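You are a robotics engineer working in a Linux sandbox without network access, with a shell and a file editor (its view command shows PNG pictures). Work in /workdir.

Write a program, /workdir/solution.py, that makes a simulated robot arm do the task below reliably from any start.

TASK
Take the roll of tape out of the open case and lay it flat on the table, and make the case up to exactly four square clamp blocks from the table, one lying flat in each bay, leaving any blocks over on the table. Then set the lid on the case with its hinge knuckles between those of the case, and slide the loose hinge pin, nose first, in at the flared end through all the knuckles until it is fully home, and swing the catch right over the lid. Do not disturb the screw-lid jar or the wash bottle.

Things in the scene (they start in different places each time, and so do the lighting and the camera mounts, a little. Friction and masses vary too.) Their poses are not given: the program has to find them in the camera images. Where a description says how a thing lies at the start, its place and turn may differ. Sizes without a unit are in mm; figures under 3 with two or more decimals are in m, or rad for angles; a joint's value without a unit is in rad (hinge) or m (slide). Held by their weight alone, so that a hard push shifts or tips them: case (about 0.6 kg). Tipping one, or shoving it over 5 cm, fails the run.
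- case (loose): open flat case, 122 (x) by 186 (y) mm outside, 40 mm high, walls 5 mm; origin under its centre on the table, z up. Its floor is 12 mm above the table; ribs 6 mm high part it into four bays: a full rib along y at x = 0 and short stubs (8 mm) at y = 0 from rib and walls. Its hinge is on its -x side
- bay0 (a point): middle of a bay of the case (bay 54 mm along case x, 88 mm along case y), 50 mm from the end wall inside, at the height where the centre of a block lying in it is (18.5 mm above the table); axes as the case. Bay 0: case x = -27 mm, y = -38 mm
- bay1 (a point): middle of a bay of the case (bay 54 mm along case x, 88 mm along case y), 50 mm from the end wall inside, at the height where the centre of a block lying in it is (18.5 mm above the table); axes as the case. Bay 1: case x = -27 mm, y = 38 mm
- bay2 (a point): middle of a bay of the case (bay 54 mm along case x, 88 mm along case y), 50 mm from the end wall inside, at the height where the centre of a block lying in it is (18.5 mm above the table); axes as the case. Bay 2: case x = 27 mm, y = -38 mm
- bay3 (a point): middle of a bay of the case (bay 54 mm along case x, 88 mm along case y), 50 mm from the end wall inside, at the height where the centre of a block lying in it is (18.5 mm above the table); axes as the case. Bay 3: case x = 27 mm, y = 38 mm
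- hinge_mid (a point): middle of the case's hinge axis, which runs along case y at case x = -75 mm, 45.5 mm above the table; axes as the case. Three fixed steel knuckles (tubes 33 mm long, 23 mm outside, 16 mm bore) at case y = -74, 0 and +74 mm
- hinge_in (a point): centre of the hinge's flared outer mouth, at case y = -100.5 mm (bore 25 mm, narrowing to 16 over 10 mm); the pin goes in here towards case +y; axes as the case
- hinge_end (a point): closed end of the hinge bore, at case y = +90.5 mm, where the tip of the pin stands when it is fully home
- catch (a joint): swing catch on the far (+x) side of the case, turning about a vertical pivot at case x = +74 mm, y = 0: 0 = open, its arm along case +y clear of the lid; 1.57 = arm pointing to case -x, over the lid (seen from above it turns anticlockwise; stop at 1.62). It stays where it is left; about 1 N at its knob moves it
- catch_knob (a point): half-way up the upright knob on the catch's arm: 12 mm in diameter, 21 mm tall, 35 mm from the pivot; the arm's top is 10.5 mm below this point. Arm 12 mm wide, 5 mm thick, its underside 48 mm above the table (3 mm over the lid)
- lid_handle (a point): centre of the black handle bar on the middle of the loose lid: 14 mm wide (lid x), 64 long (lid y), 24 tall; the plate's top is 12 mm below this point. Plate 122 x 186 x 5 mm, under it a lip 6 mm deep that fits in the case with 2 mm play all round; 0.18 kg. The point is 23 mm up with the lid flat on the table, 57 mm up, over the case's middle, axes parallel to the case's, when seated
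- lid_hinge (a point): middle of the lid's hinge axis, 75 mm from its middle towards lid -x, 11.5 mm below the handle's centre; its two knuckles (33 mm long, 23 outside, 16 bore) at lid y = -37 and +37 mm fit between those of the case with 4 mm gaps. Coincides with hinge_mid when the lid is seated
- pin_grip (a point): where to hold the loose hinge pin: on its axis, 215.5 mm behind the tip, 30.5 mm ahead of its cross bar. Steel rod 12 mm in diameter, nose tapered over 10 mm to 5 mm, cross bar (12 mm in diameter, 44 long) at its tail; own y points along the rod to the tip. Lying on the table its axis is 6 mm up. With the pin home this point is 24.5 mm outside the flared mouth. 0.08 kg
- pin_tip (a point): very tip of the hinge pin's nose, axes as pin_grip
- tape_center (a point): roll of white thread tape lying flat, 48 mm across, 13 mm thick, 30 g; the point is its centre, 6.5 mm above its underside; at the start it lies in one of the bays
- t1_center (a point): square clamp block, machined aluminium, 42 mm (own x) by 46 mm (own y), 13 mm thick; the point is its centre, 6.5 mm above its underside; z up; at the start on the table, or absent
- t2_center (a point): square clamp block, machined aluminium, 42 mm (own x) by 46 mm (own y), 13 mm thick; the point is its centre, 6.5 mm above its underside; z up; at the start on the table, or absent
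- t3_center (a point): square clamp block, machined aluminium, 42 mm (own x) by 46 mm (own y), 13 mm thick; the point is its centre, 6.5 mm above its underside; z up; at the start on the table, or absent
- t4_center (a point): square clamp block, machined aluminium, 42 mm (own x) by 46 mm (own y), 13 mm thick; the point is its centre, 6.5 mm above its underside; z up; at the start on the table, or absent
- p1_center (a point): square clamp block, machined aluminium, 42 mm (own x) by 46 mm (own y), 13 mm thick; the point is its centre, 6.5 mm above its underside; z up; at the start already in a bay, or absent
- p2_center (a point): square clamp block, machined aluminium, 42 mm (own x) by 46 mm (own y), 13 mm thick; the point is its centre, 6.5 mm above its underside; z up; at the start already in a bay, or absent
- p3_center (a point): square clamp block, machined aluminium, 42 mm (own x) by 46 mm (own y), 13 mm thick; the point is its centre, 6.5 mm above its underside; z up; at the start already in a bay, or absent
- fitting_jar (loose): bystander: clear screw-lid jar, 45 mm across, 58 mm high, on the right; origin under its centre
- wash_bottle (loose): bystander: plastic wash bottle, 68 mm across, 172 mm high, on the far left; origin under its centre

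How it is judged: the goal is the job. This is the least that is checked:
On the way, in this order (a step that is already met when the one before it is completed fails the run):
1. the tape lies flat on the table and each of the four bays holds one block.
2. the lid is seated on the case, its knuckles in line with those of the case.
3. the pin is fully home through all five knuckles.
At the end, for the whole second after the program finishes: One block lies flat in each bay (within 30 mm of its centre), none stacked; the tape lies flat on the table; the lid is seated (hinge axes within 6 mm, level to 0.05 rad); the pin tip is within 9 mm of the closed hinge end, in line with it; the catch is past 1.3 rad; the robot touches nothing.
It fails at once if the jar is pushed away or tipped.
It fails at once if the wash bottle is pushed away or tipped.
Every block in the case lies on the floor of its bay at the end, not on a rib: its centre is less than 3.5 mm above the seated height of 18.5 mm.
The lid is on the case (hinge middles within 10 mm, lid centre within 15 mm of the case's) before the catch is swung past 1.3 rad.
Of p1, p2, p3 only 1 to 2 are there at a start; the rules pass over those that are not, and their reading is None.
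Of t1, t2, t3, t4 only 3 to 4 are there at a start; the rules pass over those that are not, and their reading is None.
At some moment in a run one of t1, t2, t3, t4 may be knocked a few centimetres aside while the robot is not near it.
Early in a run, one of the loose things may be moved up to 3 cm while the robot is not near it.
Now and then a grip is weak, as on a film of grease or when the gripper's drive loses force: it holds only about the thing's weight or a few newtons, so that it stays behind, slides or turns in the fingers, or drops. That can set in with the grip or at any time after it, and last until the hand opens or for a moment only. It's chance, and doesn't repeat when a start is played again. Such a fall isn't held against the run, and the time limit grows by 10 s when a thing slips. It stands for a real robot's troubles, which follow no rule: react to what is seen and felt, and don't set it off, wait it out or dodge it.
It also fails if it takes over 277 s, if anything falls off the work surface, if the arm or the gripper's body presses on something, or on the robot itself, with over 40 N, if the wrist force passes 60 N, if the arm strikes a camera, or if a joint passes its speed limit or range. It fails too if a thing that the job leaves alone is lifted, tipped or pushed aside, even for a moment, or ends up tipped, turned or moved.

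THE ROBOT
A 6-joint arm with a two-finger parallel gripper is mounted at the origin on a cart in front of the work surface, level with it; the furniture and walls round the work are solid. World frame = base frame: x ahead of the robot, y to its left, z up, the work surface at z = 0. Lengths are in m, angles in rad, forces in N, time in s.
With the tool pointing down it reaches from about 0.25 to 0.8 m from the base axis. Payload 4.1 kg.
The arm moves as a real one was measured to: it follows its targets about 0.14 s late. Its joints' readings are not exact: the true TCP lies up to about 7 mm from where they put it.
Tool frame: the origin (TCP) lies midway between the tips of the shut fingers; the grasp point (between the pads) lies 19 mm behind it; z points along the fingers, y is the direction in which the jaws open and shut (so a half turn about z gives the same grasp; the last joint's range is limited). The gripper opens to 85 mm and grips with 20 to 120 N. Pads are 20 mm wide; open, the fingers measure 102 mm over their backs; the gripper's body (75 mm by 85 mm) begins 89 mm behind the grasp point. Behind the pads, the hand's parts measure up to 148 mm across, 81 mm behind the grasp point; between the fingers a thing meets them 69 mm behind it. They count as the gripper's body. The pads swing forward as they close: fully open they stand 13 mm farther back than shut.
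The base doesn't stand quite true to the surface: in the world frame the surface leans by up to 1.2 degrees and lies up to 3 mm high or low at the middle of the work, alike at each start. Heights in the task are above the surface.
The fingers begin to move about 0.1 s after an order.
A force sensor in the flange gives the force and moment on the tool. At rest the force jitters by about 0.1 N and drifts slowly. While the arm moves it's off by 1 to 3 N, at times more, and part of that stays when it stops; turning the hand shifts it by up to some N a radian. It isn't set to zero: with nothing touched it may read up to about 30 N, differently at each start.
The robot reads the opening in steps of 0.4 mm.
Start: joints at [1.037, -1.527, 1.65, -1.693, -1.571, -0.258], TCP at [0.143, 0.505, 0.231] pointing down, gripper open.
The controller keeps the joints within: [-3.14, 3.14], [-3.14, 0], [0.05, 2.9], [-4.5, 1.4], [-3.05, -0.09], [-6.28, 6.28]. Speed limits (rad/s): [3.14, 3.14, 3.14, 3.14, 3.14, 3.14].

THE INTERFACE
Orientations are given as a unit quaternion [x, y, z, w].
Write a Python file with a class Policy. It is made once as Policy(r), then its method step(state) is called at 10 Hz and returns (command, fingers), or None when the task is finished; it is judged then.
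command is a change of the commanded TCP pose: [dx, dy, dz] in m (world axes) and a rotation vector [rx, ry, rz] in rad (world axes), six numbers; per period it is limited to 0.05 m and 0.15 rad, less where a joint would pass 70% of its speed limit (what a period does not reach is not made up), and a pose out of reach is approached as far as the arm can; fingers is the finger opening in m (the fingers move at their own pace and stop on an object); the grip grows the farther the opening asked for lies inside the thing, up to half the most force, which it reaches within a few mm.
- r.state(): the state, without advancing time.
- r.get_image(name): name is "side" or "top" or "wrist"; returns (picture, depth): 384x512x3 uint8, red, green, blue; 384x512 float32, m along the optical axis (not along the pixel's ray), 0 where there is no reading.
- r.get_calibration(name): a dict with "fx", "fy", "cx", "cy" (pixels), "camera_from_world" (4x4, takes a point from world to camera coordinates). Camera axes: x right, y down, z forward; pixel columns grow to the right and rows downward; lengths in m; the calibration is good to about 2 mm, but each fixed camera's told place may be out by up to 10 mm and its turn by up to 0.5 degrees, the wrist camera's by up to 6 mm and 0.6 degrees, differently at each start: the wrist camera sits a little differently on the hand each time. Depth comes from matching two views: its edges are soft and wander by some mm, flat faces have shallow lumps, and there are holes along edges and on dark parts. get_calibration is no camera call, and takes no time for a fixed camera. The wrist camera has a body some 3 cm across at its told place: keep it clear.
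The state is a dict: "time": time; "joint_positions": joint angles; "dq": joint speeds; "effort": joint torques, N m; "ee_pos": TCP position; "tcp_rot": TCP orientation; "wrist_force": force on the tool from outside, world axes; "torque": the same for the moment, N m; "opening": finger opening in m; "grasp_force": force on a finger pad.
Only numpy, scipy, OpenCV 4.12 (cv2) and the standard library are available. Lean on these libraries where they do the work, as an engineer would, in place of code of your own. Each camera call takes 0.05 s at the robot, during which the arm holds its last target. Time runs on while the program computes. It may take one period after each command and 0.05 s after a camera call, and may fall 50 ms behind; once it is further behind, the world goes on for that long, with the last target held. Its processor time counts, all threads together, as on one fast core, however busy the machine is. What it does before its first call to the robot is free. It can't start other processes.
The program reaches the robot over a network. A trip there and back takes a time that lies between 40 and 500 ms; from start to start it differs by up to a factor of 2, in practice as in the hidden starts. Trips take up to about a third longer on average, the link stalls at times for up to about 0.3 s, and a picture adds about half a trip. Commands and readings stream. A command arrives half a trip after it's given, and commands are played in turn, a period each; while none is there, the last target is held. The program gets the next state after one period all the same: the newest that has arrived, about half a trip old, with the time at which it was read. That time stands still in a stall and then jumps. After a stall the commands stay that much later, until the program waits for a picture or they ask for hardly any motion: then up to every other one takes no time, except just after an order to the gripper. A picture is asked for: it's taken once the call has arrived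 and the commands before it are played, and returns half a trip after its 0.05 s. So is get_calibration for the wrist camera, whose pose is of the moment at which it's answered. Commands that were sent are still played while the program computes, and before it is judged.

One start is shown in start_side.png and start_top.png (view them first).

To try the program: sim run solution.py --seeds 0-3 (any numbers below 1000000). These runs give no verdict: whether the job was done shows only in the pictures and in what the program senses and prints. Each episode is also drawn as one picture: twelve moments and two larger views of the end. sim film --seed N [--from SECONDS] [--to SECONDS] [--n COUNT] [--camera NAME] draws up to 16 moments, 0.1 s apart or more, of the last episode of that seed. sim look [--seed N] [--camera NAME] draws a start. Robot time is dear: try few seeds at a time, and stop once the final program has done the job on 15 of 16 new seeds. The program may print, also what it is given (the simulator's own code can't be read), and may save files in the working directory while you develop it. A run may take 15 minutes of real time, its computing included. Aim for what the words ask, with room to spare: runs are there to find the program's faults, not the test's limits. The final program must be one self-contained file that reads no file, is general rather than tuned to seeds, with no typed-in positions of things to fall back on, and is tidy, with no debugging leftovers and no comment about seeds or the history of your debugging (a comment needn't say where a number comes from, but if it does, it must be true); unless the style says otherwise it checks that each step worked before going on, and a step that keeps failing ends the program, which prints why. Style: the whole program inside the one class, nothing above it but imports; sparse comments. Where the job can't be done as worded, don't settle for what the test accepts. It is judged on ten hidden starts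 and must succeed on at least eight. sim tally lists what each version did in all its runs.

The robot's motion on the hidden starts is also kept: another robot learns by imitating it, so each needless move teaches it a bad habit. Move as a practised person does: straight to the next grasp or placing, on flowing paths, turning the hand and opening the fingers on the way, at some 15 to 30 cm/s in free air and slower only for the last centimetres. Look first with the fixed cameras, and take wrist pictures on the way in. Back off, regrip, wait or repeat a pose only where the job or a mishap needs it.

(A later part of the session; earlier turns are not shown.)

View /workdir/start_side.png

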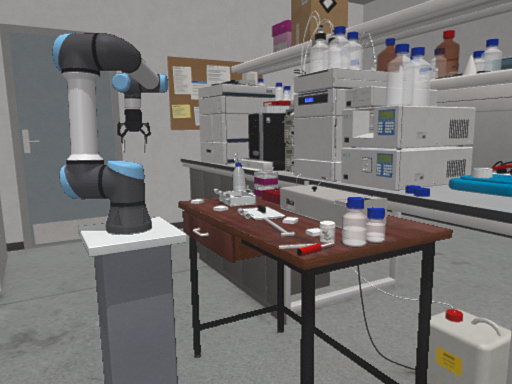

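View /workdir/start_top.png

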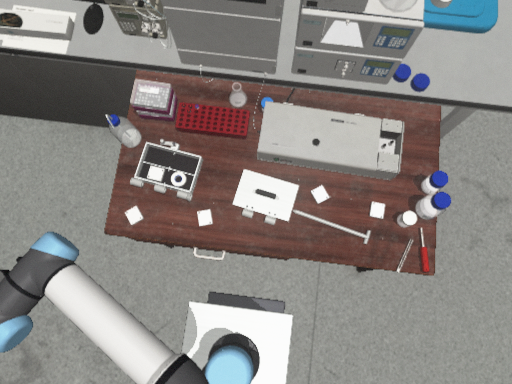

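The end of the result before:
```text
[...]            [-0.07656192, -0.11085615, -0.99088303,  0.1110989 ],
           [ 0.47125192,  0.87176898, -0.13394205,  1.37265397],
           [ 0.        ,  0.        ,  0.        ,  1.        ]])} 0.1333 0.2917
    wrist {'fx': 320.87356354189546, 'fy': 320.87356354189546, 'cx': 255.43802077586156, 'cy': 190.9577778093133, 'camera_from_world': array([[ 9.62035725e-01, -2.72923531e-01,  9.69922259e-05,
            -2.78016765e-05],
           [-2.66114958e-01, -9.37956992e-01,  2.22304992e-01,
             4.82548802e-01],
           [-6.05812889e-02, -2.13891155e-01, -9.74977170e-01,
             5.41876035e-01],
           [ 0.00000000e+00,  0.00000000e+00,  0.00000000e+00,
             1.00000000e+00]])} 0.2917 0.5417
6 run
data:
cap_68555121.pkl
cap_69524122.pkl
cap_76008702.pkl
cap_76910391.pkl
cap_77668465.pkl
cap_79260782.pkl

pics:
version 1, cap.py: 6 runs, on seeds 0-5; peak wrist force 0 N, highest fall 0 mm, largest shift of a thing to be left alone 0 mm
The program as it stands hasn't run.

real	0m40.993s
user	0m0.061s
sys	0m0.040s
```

```bash
cd /workdir; cat > v1.py <<'E'
import pickle,glob,cv2,numpy as np,os
fs=sorted(glob.glob('data/cap_*.pkl'),key=os.path.getmtime)
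ims=[]
for f in fs:
    d=pickle.load(open(f,'rb'))
    im=d['top'][0][50:290,90:460]
    ims.append(cv2.resize(im,None,fx=2.2,fy=2.2,interpolation=cv2.INTER_CUBIC)[...,::-1])
    print(f,np.linalg.inv(d['top'][2]['camera_from_world'])[:3,3])
cv2.imwrite('a.png',np.vstack([np.hstack(ims[i:i+2]) for i in (0,2,4)]))
d=pickle.load(open(fs[0],'rb'))
from scipy.spatial.transform import Rotation as R
T=np.eye(4);T[:3,:3]=R.from_quat(d['st']['tcp_rot']).as_matrix();T[:3,3]=d['st']['ee_pos']
print(T, np.linalg.inv(T)@np.linalg.inv(d['wrist'][2]['camera_from_world']))
def cloud(x):
    im,dp,c=x
    v,u=np.mgrid[:384,:512]
    P=np.stack([(u-c['cx'])/c['fx']*dp,(v-c['cy'])/c['fy']*dp,dp],-1)
    W=np.linalg.inv(c['camera_from_world'])
    return P@W[:3,:3].T+W[:3,3]
P=cloud(d['top']);z=P[...,2]
h=cv2.applyColorMap(np.clip((z+.02)/.09*255,0,255).astype(np.uint8),cv2.COLORMAP_TURBO);h[d['top'][1]==0]=0
a=np.vstack([cv2.resize(x[50:290,90:460],None,fx=3.5,fy=3.5,interpolation=cv2.INTER_NEAREST) for x in (h,d['top'][0][...,::-1])])
cv2.imwrite('b.png',a)
cv2.imwrite('c.png',d['wrist'][0][...,::-1])
E
python3 v1.py
```

View /workdir/a.png

View /workdir/b.png

View /workdir/c.png

```text
data/cap_76008702.pkl [ 0.23577995 -0.03606907  1.37767481]
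data/cap_77668465.pkl [ 0.22091997 -0.03594735  1.38341227]
data/cap_76910391.pkl [ 0.23664061 -0.01708714  1.35811234]
data/cap_79260782.pkl [ 0.23156936 -0.02619433  1.35029982]
data/cap_68555121.pkl [ 0.23464594 -0.02851952  1.34516618]
data/cap_69524122.pkl [ 0.20992221 -0.02935435  1.37602728]
[[ 2.72309405e-01  9.62209741e-01 -4.38216413e-05  1.42959268e-01]
 [ 9.62209738e-01 -2.72309408e-01 -8.13473615e-05  5.05150475e-01]
 [-9.02062688e-05 -2.00139584e-05 -9.99999996e-01  2.31160584e-01]
 [ 0.00000000e+00  0.00000000e+00  0.00000000e+00  1.00000000e+00]] [[-6.38287132e-04 -9.74997030e-01 -2.22216974e-01  6.59240295e-02]
 [ 9.99999789e-01 -6.48366612e-04 -2.75922971e-05  3.51417722e-04]
 [-1.17175659e-04 -2.22216945e-01  9.74997239e-01 -1.89888233e-01]
 [ 0.00000000e+00  0.00000000e+00  0.00000000e+00  1.00000000e+00]]
```

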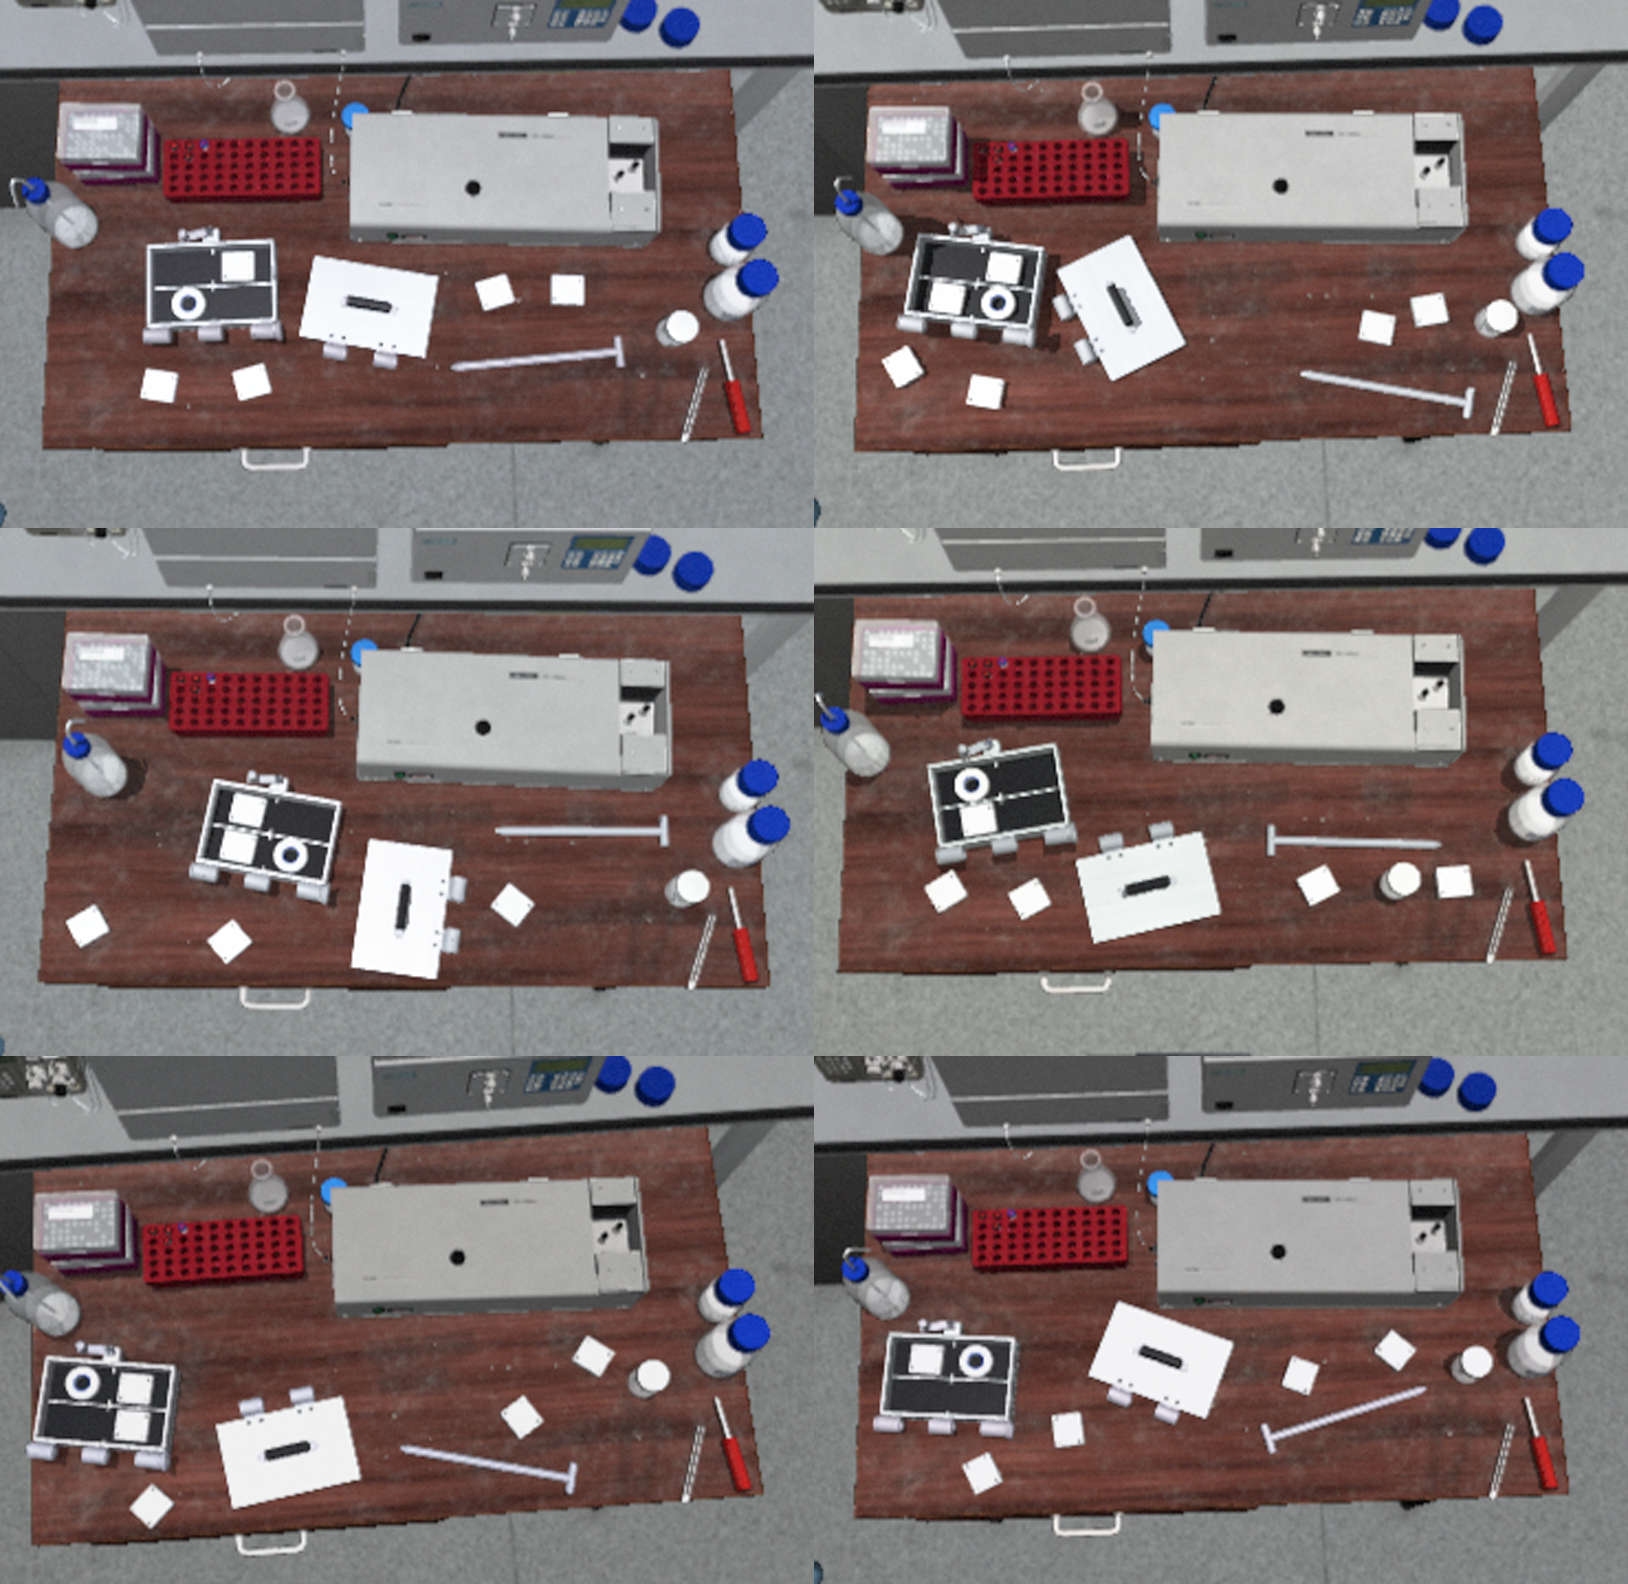

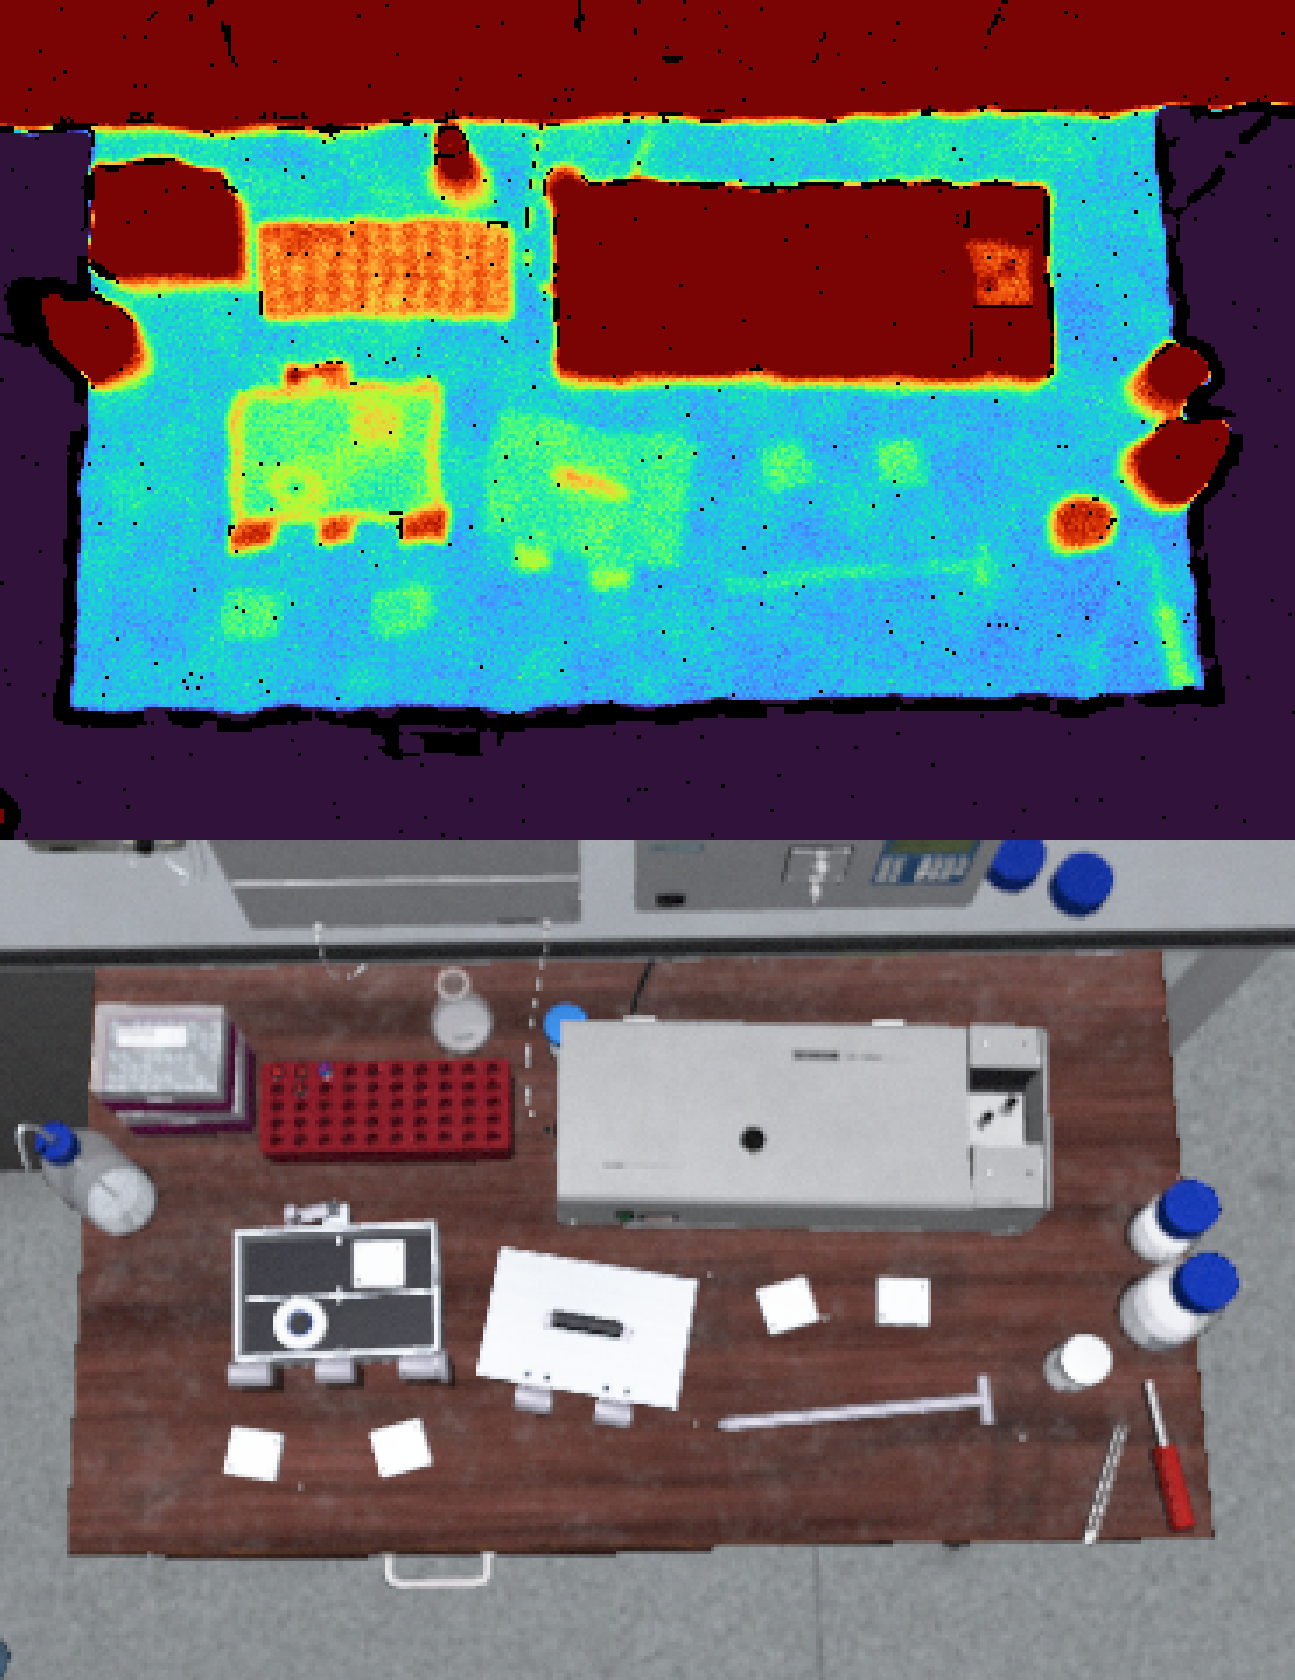

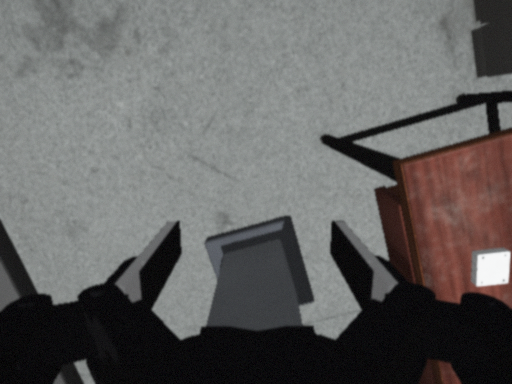

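```bash
cd /workdir; cat > v2.py <<'E'
import pickle,glob,cv2,numpy as np,os
fs=sorted(glob.glob('data/cap_*.pkl'),key=os.path.getmtime)
out=[]
for f in (fs[0],fs[3]):
    d=pickle.load(open(f,'rb'))
    im,dp,c=d['top']
    v,u=np.mgrid[:384,:512]
    P=np.stack([(u-c['cx'])/c['fx']*dp,(v-c['cy'])/c['fy']*dp,dp],-1)
    W=np.linalg.inv(c['camera_from_world']);P=P@W[:3,:3].T+W[:3,3]
    X,Y=np.meshgrid(np.arange(.95,.25,-.001),np.arange(.6,-.7,-.001),indexing='ij')
    Q=np.stack([X,Y,0*X],-1)@c['camera_from_world'][:3,:3].T+c['camera_from_world'][:3,3]
    o=cv2.remap(im,(Q[...,0]/Q[...,2]*c['fx']+c['cx']).astype('f'),(Q[...,1]/Q[...,2]*c['fx']+c['cy']).astype('f'),cv2.INTER_CUBIC)[...,::-1].copy()
    for x in np.arange(.3,.95,.1):
        r=int((.95-x)*1000);o[r,::3]=(0,255,0);cv2.putText(o,'%.1f'%x,(0,r),0,.5,(0,255,255))
    for y in np.arange(-.6,.6,.1):
        r=int((.6-y)*1000);o[::3,r]=(0,255,0);cv2.putText(o,'%.1f'%y,(r,15),0,.5,(0,255,255))
    out.append(o)
    for n,(uu,vv) in dict(oven=(320,120),rack=(200,125),box=(135,112),bottle=(433,175),bench=(250,72)).items(): print(n,P[vv,uu])
cv2.imwrite('a.png',np.vstack(out))
E
python3 v2.py
cat > ex.py <<'E'
import numpy as np, pickle
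from scipy.spatial.transform import Rotation as R
class Policy:
    def __init__(s, r):
        s.r=r; s.g=s.run(); s.f=0.085; s.log=[]; s.pics=[]
    def step(s, st):
        s.st=st
        c=next(s.g,None)
        s.log.append((st,s.p.copy(),s.f))
        if c is None: pickle.dump((s.log,s.pics),open('/workdir/data/ex_%d.pkl'%s.id,'wb'))
        return c
    def go(s,p,yaw,v=.3):
        p=np.array(p,float); p0=s.p.copy(); y0=s.yaw
        n=int(max(np.linalg.norm(p-p0)/v,abs(yaw-y0)/0.9)*10)+3
        for i in range(1,n+1):
            u=i/n; u=u*u*(3-2*u)
            q=p0+(p-p0)*u; y=y0+(yaw-y0)*u
            c=np.r_[q-s.p,0,0,y-s.yaw]; s.p=q; s.yaw=y
            yield c,s.f
    def wait(s,n):
        for i in range(n): yield np.zeros(6),s.f
    def pic(s,tag,cam='wrist'):
        a=s.r.state(); im,d=s.r.get_image(cam); b=s.r.state(); c=s.r.get_calibration(cam)
        s.pics.append(dict(tag=tag,im=im,d=d,c=c,a=a,b=b,e=s.r.state(),p=s.p.copy()))
    def touch(s):
        yield from s.go([*s.p[:2],.022],s.yaw)
        yield from s.wait(3); f0=s.st['wrist_force'][2]
        while s.st['wrist_force'][2]-f0<3 and s.p[2]>-.02:
            s.p[2]-=.0006
            yield np.array([0,0,-.0006,0,0,0]),s.f
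        print('touch',s.st['ee_pos'],s.st['wrist_force'][2]-f0)
        s.p[2]+=.003
        yield np.array([0,0,.003,0,0,0]),s.f
        yield from s.go([*s.p[:2],.1],s.yaw)
    def run(s):
        s.p=s.st['ee_pos'].copy(); M=R.from_quat(s.st['tcp_rot']).as_matrix(); s.yaw=np.arctan2(M[1,0],M[0,0])
        s.pic('top','top'); s.id=int(s.pics[0]['im'].sum()); s.pic('start')
        yield from s.go([.38,.25,.2],1.0)
        for tag,p,y,f in [('case90',[.51,.22,.12],1.57,.085),('case0',[.51,.22,.12],0,.062),('case0l',[.51,.22,.075],0,.046),('lid',[.45,-.02,.11],1.57,.03),('pin',[.46,-.25,.12],1.57,0.012)]:
            s.f=f
            yield from s.go(p,y); s.pic(tag+'_mv'); yield from s.wait(3); s.pic(tag)
        s.f=0
        for p,y in [([.35,-.28,.1],1.57),([.35,-.12,.1],0),([.34,.09,.1],-1.57),([.585,.02,.1],-3.14)]:
            if p[0]>.5: p=[.56,.07,.1]
            yield from s.go(p,y); yield from s.wait(3); s.pic('tab')
            if p[0]<.5: yield from s.touch()
        s.pic('top2','top')
E
sim run ex.py --seeds 0; sim run ex.py --seeds 3; ls data pics
```

View /workdir/a.png

```text
oven [ 0.71849689 -0.22337779  0.10176407]
rack [0.72624992 0.15852808 0.05335356]
box [0.74250465 0.34771695 0.13204459]
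bottle [ 0.52812426 -0.54267126  0.13955894]
bench [ 0.87227124 -0.00695979  0.12500603]
oven [ 0.69648479 -0.21792849  0.09226423]
rack [0.70437643 0.15686982 0.04857646]
box [0.71763423 0.33906745 0.13605915]
bottle [ 0.50741843 -0.5308408   0.13147993]
bench [ 0.85529312 -0.00574169  0.10147761]
seed 0: stopped at 25.43 s: the force at the wrist passed 60 N (25.43 s)
  peaks (forces smoothed over 0.04 s; joint_speed as a share of its limit): {'wrist_N': 60.65, 'joint_speed': 0.49}
  printed:
    touch [ 0.35004573 -0.28002387  0.00201194] 5.249956592503867
    touch [ 0.35007677 -0.12013384  0.00297593] 25.336178876913387
seed 0 drawn, picture: /workdir/pics/film_7_0.png
1 run
seed 3: ran (36.93 s)
  peaks (forces smoothed over 0.04 s; joint_speed as a share of its limit): {'wrist_N': 49.08, 'joint_speed': 0.51}
  printed:
    touch [ 0.3501488  -0.28006364  0.00191666] 19.720033649626778
    touch [ 0.35006215 -0.12008989  0.00303885] 16.352502890380514
    touch [0.34001752 0.09000061 0.00487495] 3.081731124752053
seed 3 drawn, picture: /workdir/pics/film_8_3.png
1 run
data:
cap_68555121.pkl
cap_69524122.pkl
cap_76008702.pkl
cap_76910391.pkl
cap_77668465.pkl
cap_79260782.pkl
ex_76008702.pkl

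pics:
film_7_0.png
film_8_3.png
```

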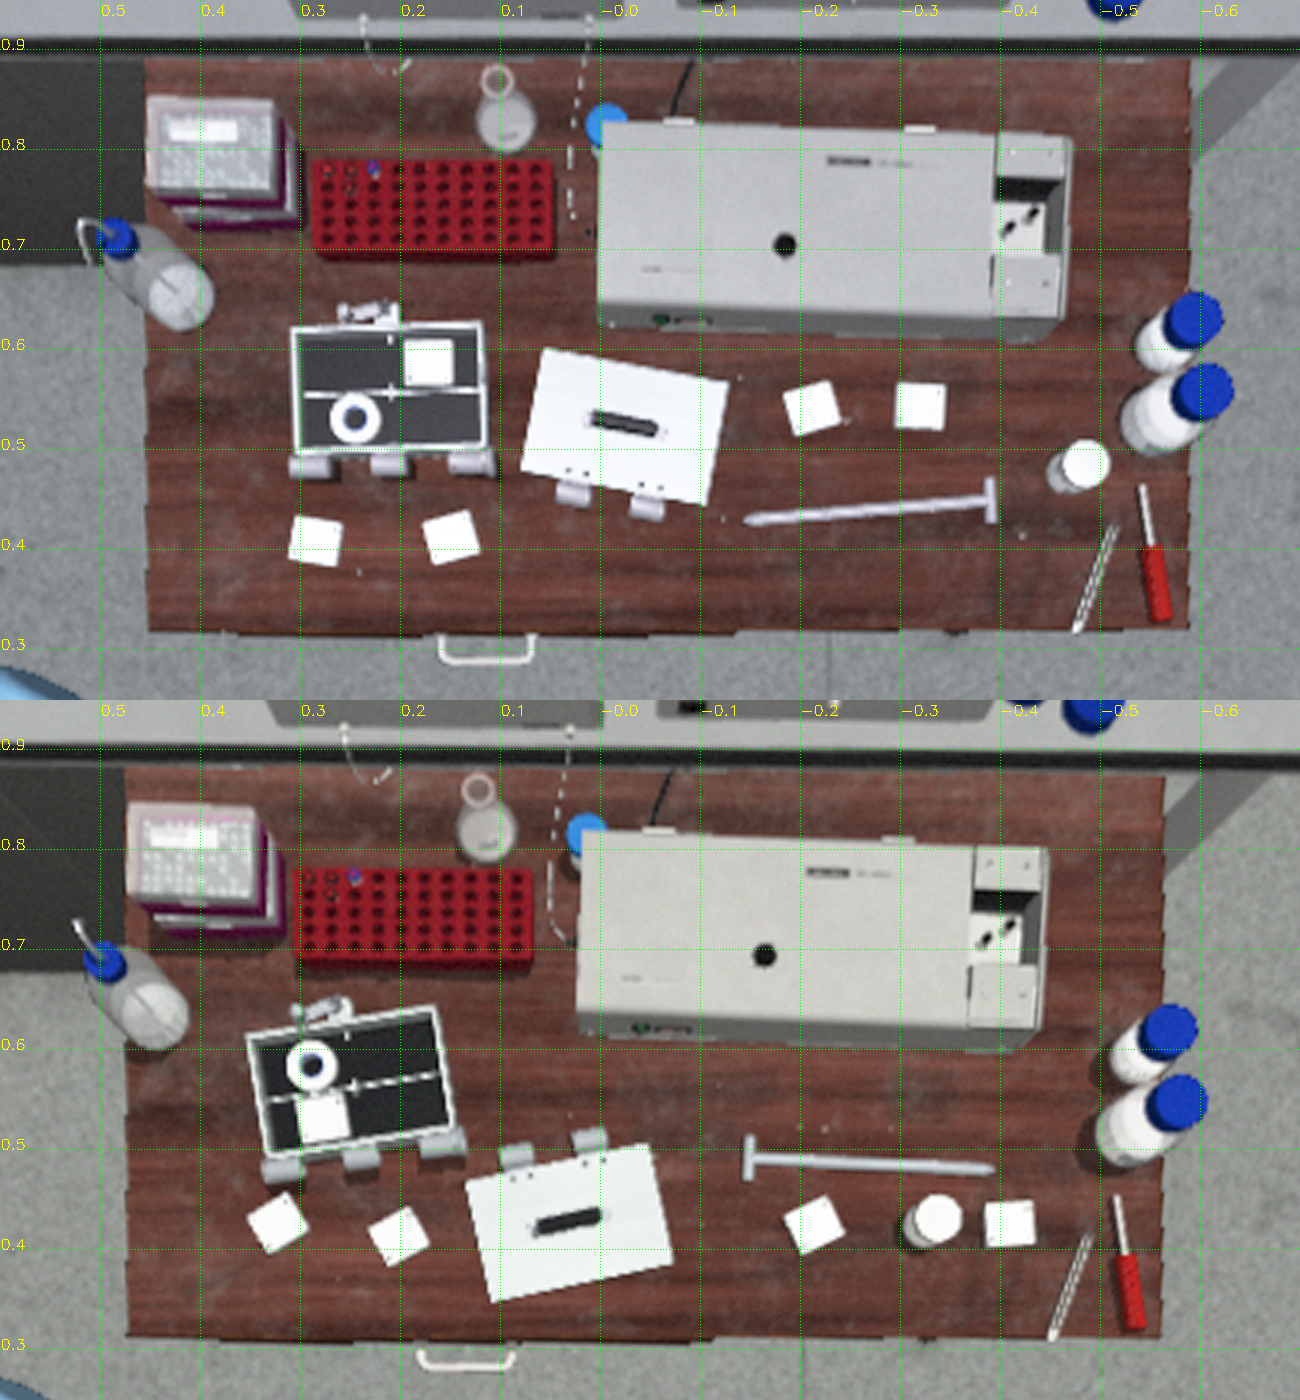

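```bash
cd /workdir; cat > v3.py <<'E'
import pickle,glob,cv2,numpy as np,os
from scipy.spatial.transform import Rotation as R
np.set_printoptions(precision=4,suppress=True,linewidth=160)
log,pics=pickle.load(open('data/ex_76008702.pkl','rb'))
rows=[]
for p in pics:
    print(p['tag'],p['a']['time'],p['b']['time'],p['e']['time'],(p['a']['ee_pos']-p['p'])*1e3,(p['b']['ee_pos']-p['p'])*1e3,(p['e']['ee_pos']-p['p'])*1e3)
    if p['tag'].endswith('mv') or p['tag'].startswith('top'): continue
    c=p['c'];dp=p['d'];v,u=np.mgrid[:384,:512]
    P=np.stack([(u-c['cx'])/c['fx']*dp,(v-c['cy'])/c['fy']*dp,dp],-1)
    W=np.linalg.inv(c['camera_from_world']);P=P@W[:3,:3].T+W[:3,3]
    z=P[...,2]
    if p['tag']=='start': z=z-.22
    h=cv2.applyColorMap(np.clip((z+.01)/.08*255,0,255).astype(np.uint8),cv2.COLORMAP_TURBO);h[dp==0]=0
    rows.append(np.hstack([p['im'][...,::-1],h]))
    im=p['im'].astype(int);m=(im[...,0]>im[...,1]*1.25)&(abs(z)<.015)&(dp>0)
    if m.sum()>1000:
        A=np.c_[P[m][:,:2]-p['p'][:2],np.ones(m.sum())];k=np.linalg.lstsq(A,z[m],rcond=None)[0];print('   plane',k,np.std(A@k-z[m]),p['p'])
cv2.imwrite('a.png',cv2.resize(np.vstack(rows[:3]),None,fx=1.5,fy=1.5))
cv2.imwrite('b.png',cv2.resize(np.vstack(rows[3:6]),None,fx=1.5,fy=1.5))
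for st,p,f in log[:30]: print(round(st['time'],3),st['ee_pos'],p,st['wrist_force'])
E
python3 v3.py
```

View /workdir/a.png

View /workdir/b.png

```text
top 0.0 0.1167 0.1167 [0. 0. 0.] [0.0054 0.0018 0.0059] [0.0054 0.0018 0.0059]
start 0.1167 0.2917 0.3583 [0.0054 0.0018 0.0059] [ 0.0032 -0.0019 -0.    ] [ 0.0118  0.0008 -0.0002]
case90_mv 2.6667 2.8333 2.9167 [-19.7088   4.657   12.2564] [-3.4882  0.698   1.9056] [-1.09    0.1579  0.5016]
case90 3.2083 3.3833 3.4583 [-0.0099 -0.0031 -0.0016] [ 0.0037 -0.0009 -0.0023] [ 0.0056 -0.0108 -0.0002]
   plane [0.0188 0.0032 0.0137] 0.0010868106819128804 [0.51 0.22 0.12]
case0_mv 5.4583 5.6333 5.7083 [ 0.0121 -0.0013  0.0148] [ 0.0061 -0.0023  0.0028] [ 0.005   0.0013 -0.0037]
case0 6.0083 6.175 6.25 [ 0.0062 -0.006  -0.0037] [0.0055 0.0014 0.0028] [ 0.0061 -0.0023  0.0028]
   plane [0.0192 0.0085 0.0135] 0.0010295500749649127 [0.51 0.22 0.12]
case0l_mv 6.65 6.8083 6.8833 [ 0.2839  0.067  22.3584] [-0.1393 -0.0422  4.4663] [-0.1211 -0.0429  1.4468]
case0l 7.1833 7.3167 7.45 [ 0.0078 -0.002   0.0186] [0.0003 0.0071 0.001 ] [-0.003  -0.     -0.0043]
   plane [0.0185 0.0088 0.0135] 0.0006756063992972607 [0.51  0.22  0.075]
lid_mv 9.45 9.625 9.6917 [ 2.059   7.8508 -1.1301] [ 0.3172  1.0722 -0.1465] [ 0.1512  0.3802 -0.042 ]
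lid 9.9917 10.15 10.2333 [0.0052 0.0018 0.0014] [ 0.0072 -0.0083  0.0026] [ 0.005  -0.0036  0.0014]
   plane [ 0.016  -0.0015  0.0101] 0.0009703470749155825 [ 0.45 -0.02  0.11]
pin_mv 11.2333 11.4083 11.4833 [-0.7951 29.0958 -1.1873] [-0.1414  4.3291 -0.2437] [-0.079   1.4106 -0.1209]
pin 11.7833 11.9417 12.0167 [0.003  0.0112 0.0021] [ 0.014  -0.0024  0.0065] [ 0.0047  0.0013 -0.0002]
   plane [ 0.0122 -0.0042  0.0086] 0.0009755268603872118 [ 0.46 -0.25  0.12]
tab 12.925 13.0833 13.1667 [0.7517 0.114  0.2133] [0.0742 0.0017 0.0305] [ 0.0291 -0.0048  0.0115]
   plane [ 0.0094 -0.0042  0.0063] 0.0009045910148839017 [ 0.35 -0.28  0.1 ]
tab 20.5667 20.7417 20.8167 [ 0.0141 -0.1309  0.0136] [ 0.0115 -0.0096  0.0048] [ 0.0054 -0.0092  0.0035]
   plane [0.0161 0.0033 0.0073] 0.0009351970318747705 [ 0.35 -0.12  0.1 ]
tab 28.0167 28.1917 28.2583 [ 0.009  -0.1675 -0.    ] [ 0.0041 -0.0131  0.0019] [ 0.0063 -0.0056  0.007 ]
   plane [0.0271 0.0042 0.0091] 0.0009648543902410613 [0.34 0.09 0.1 ]
tab 35.15 35.35 35.4333 [-0.2891  0.015  -0.0311] [-0.0117  0.0027 -0.0052] [0.0046 0.0008 0.0046]
   plane [ 0.0229 -0.0022  0.0129] 0.0007403097160997296 [0.56 0.07 0.1 ]
top2 35.4333 35.5917 35.5917 [0.0046 0.0008 0.0046] [ 0.0148 -0.0041  0.0089] [ 0.0148 -0.0041  0.0089]
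0.0 [0.143  0.5051 0.2312] [0.1464 0.5014 0.2307] [8.0212 0.0451 0.9001]
0.467 [0.143  0.5052 0.2312] [0.1561 0.491  0.2294] [8.1641 0.1067 0.9162]
0.567 [0.1437 0.5044 0.2311] [0.1709 0.475  0.2275] [7.5888 0.4543 1.2606]
0.667 [0.1476 0.5001 0.2305] [0.1899 0.4546 0.225 ] [7.5253 1.2936 0.4264]
0.767 [0.1568 0.4905 0.2294] [0.2121 0.4308 0.2221] [ 6.4818  0.668  -0.6818]
0.867 [0.171  0.4755 0.2276] [0.2363 0.4047 0.2189] [ 9.0127  2.0444 -0.6771]
0.958 [0.1878 0.4577 0.2254] [0.2615 0.3776 0.2156] [7.3848 0.8949 0.0858]
1.058 [0.2092 0.435  0.2227] [0.2867 0.3504 0.2123] [ 7.9945  1.5034 -1.6587]
1.167 [0.2349 0.4076 0.2193] [0.3109 0.3244 0.2091] [ 8.1225  1.5052 -0.1349]
1.258 [0.2577 0.3833 0.2163] [0.333  0.3006 0.2062] [ 7.8287 -1.8268  0.1605]
1.358 [0.2826 0.3565 0.213 ] [0.352  0.2801 0.2037] [ 7.5345 -1.9967  2.3229]
1.458 [0.3066 0.3306 0.2098] [0.3669 0.2641 0.2017] [10.3426 -0.8557  0.4927]
1.558 [0.3286 0.3066 0.2069] [0.3765 0.2537 0.2005] [ 7.6994 -2.2863 -0.727 ]
1.667 [0.3492 0.2841 0.2041] [0.38 0.25 0.2 ] [ 7.262  -0.511   0.7103]
1.758 [0.363  0.2689 0.2022] [0.3845 0.249  0.1973] [ 9.1603 -1.7426  1.6989]
1.867 [0.3738 0.2569 0.2008] [0.3964 0.2462 0.1899] [ 9.2546 -1.6671 -0.3912]
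1.967 [0.3794 0.2516 0.1996] [0.4137 0.2422 0.1793] [ 8.8606 -1.7633  0.2519]
2.067 [0.3857 0.2491 0.1966] [0.4342 0.2375 0.1666] [ 6.2382 -0.799   1.5124]
2.167 [0.397  0.2464 0.1899] [0.4558 0.2325 0.1534] [6.3219 0.06   0.83  ]
2.267 [0.4132 0.2427 0.1801] [0.4763 0.2278 0.1407] [9.3161 0.0424 0.8968]
2.367 [0.4327 0.2382 0.1681] [0.4936 0.2238 0.1301] [8.5572 1.236  1.0134]
2.467 [0.4535 0.2334 0.1553] [0.5055 0.221  0.1227] [ 7.2541 -0.2479  1.0111]
2.567 [0.4734 0.2287 0.1429] [0.51 0.22 0.12] [ 6.1335 -0.4592  0.0669]
2.667 [0.4903 0.2247 0.1323] [0.51 0.22 0.12] [ 8.9092  0.8032 -2.95  ]
3.017 [0.5098 0.22   0.1201] [0.51 0.22 0.12] [ 7.3162 -0.2328 -0.0722]
3.108 [0.5099 0.22   0.12  ] [0.51 0.22 0.12] [ 7.3813  0.3104 -0.1081]
3.208 [0.51 0.22 0.12] [0.51 0.22 0.12] [ 7.3153  0.0539 -0.018 ]
3.558 [0.51 0.22 0.12] [0.51 0.22 0.12] [ 7.3941 -0.0851  0.4122]
3.65 [0.51 0.22 0.12] [0.51 0.22 0.12] [ 7.3827 -0.3369  0.2297]
3.758 [0.51 0.22 0.12] [0.51 0.22 0.12] [7.2536 0.5147 0.3609]
```

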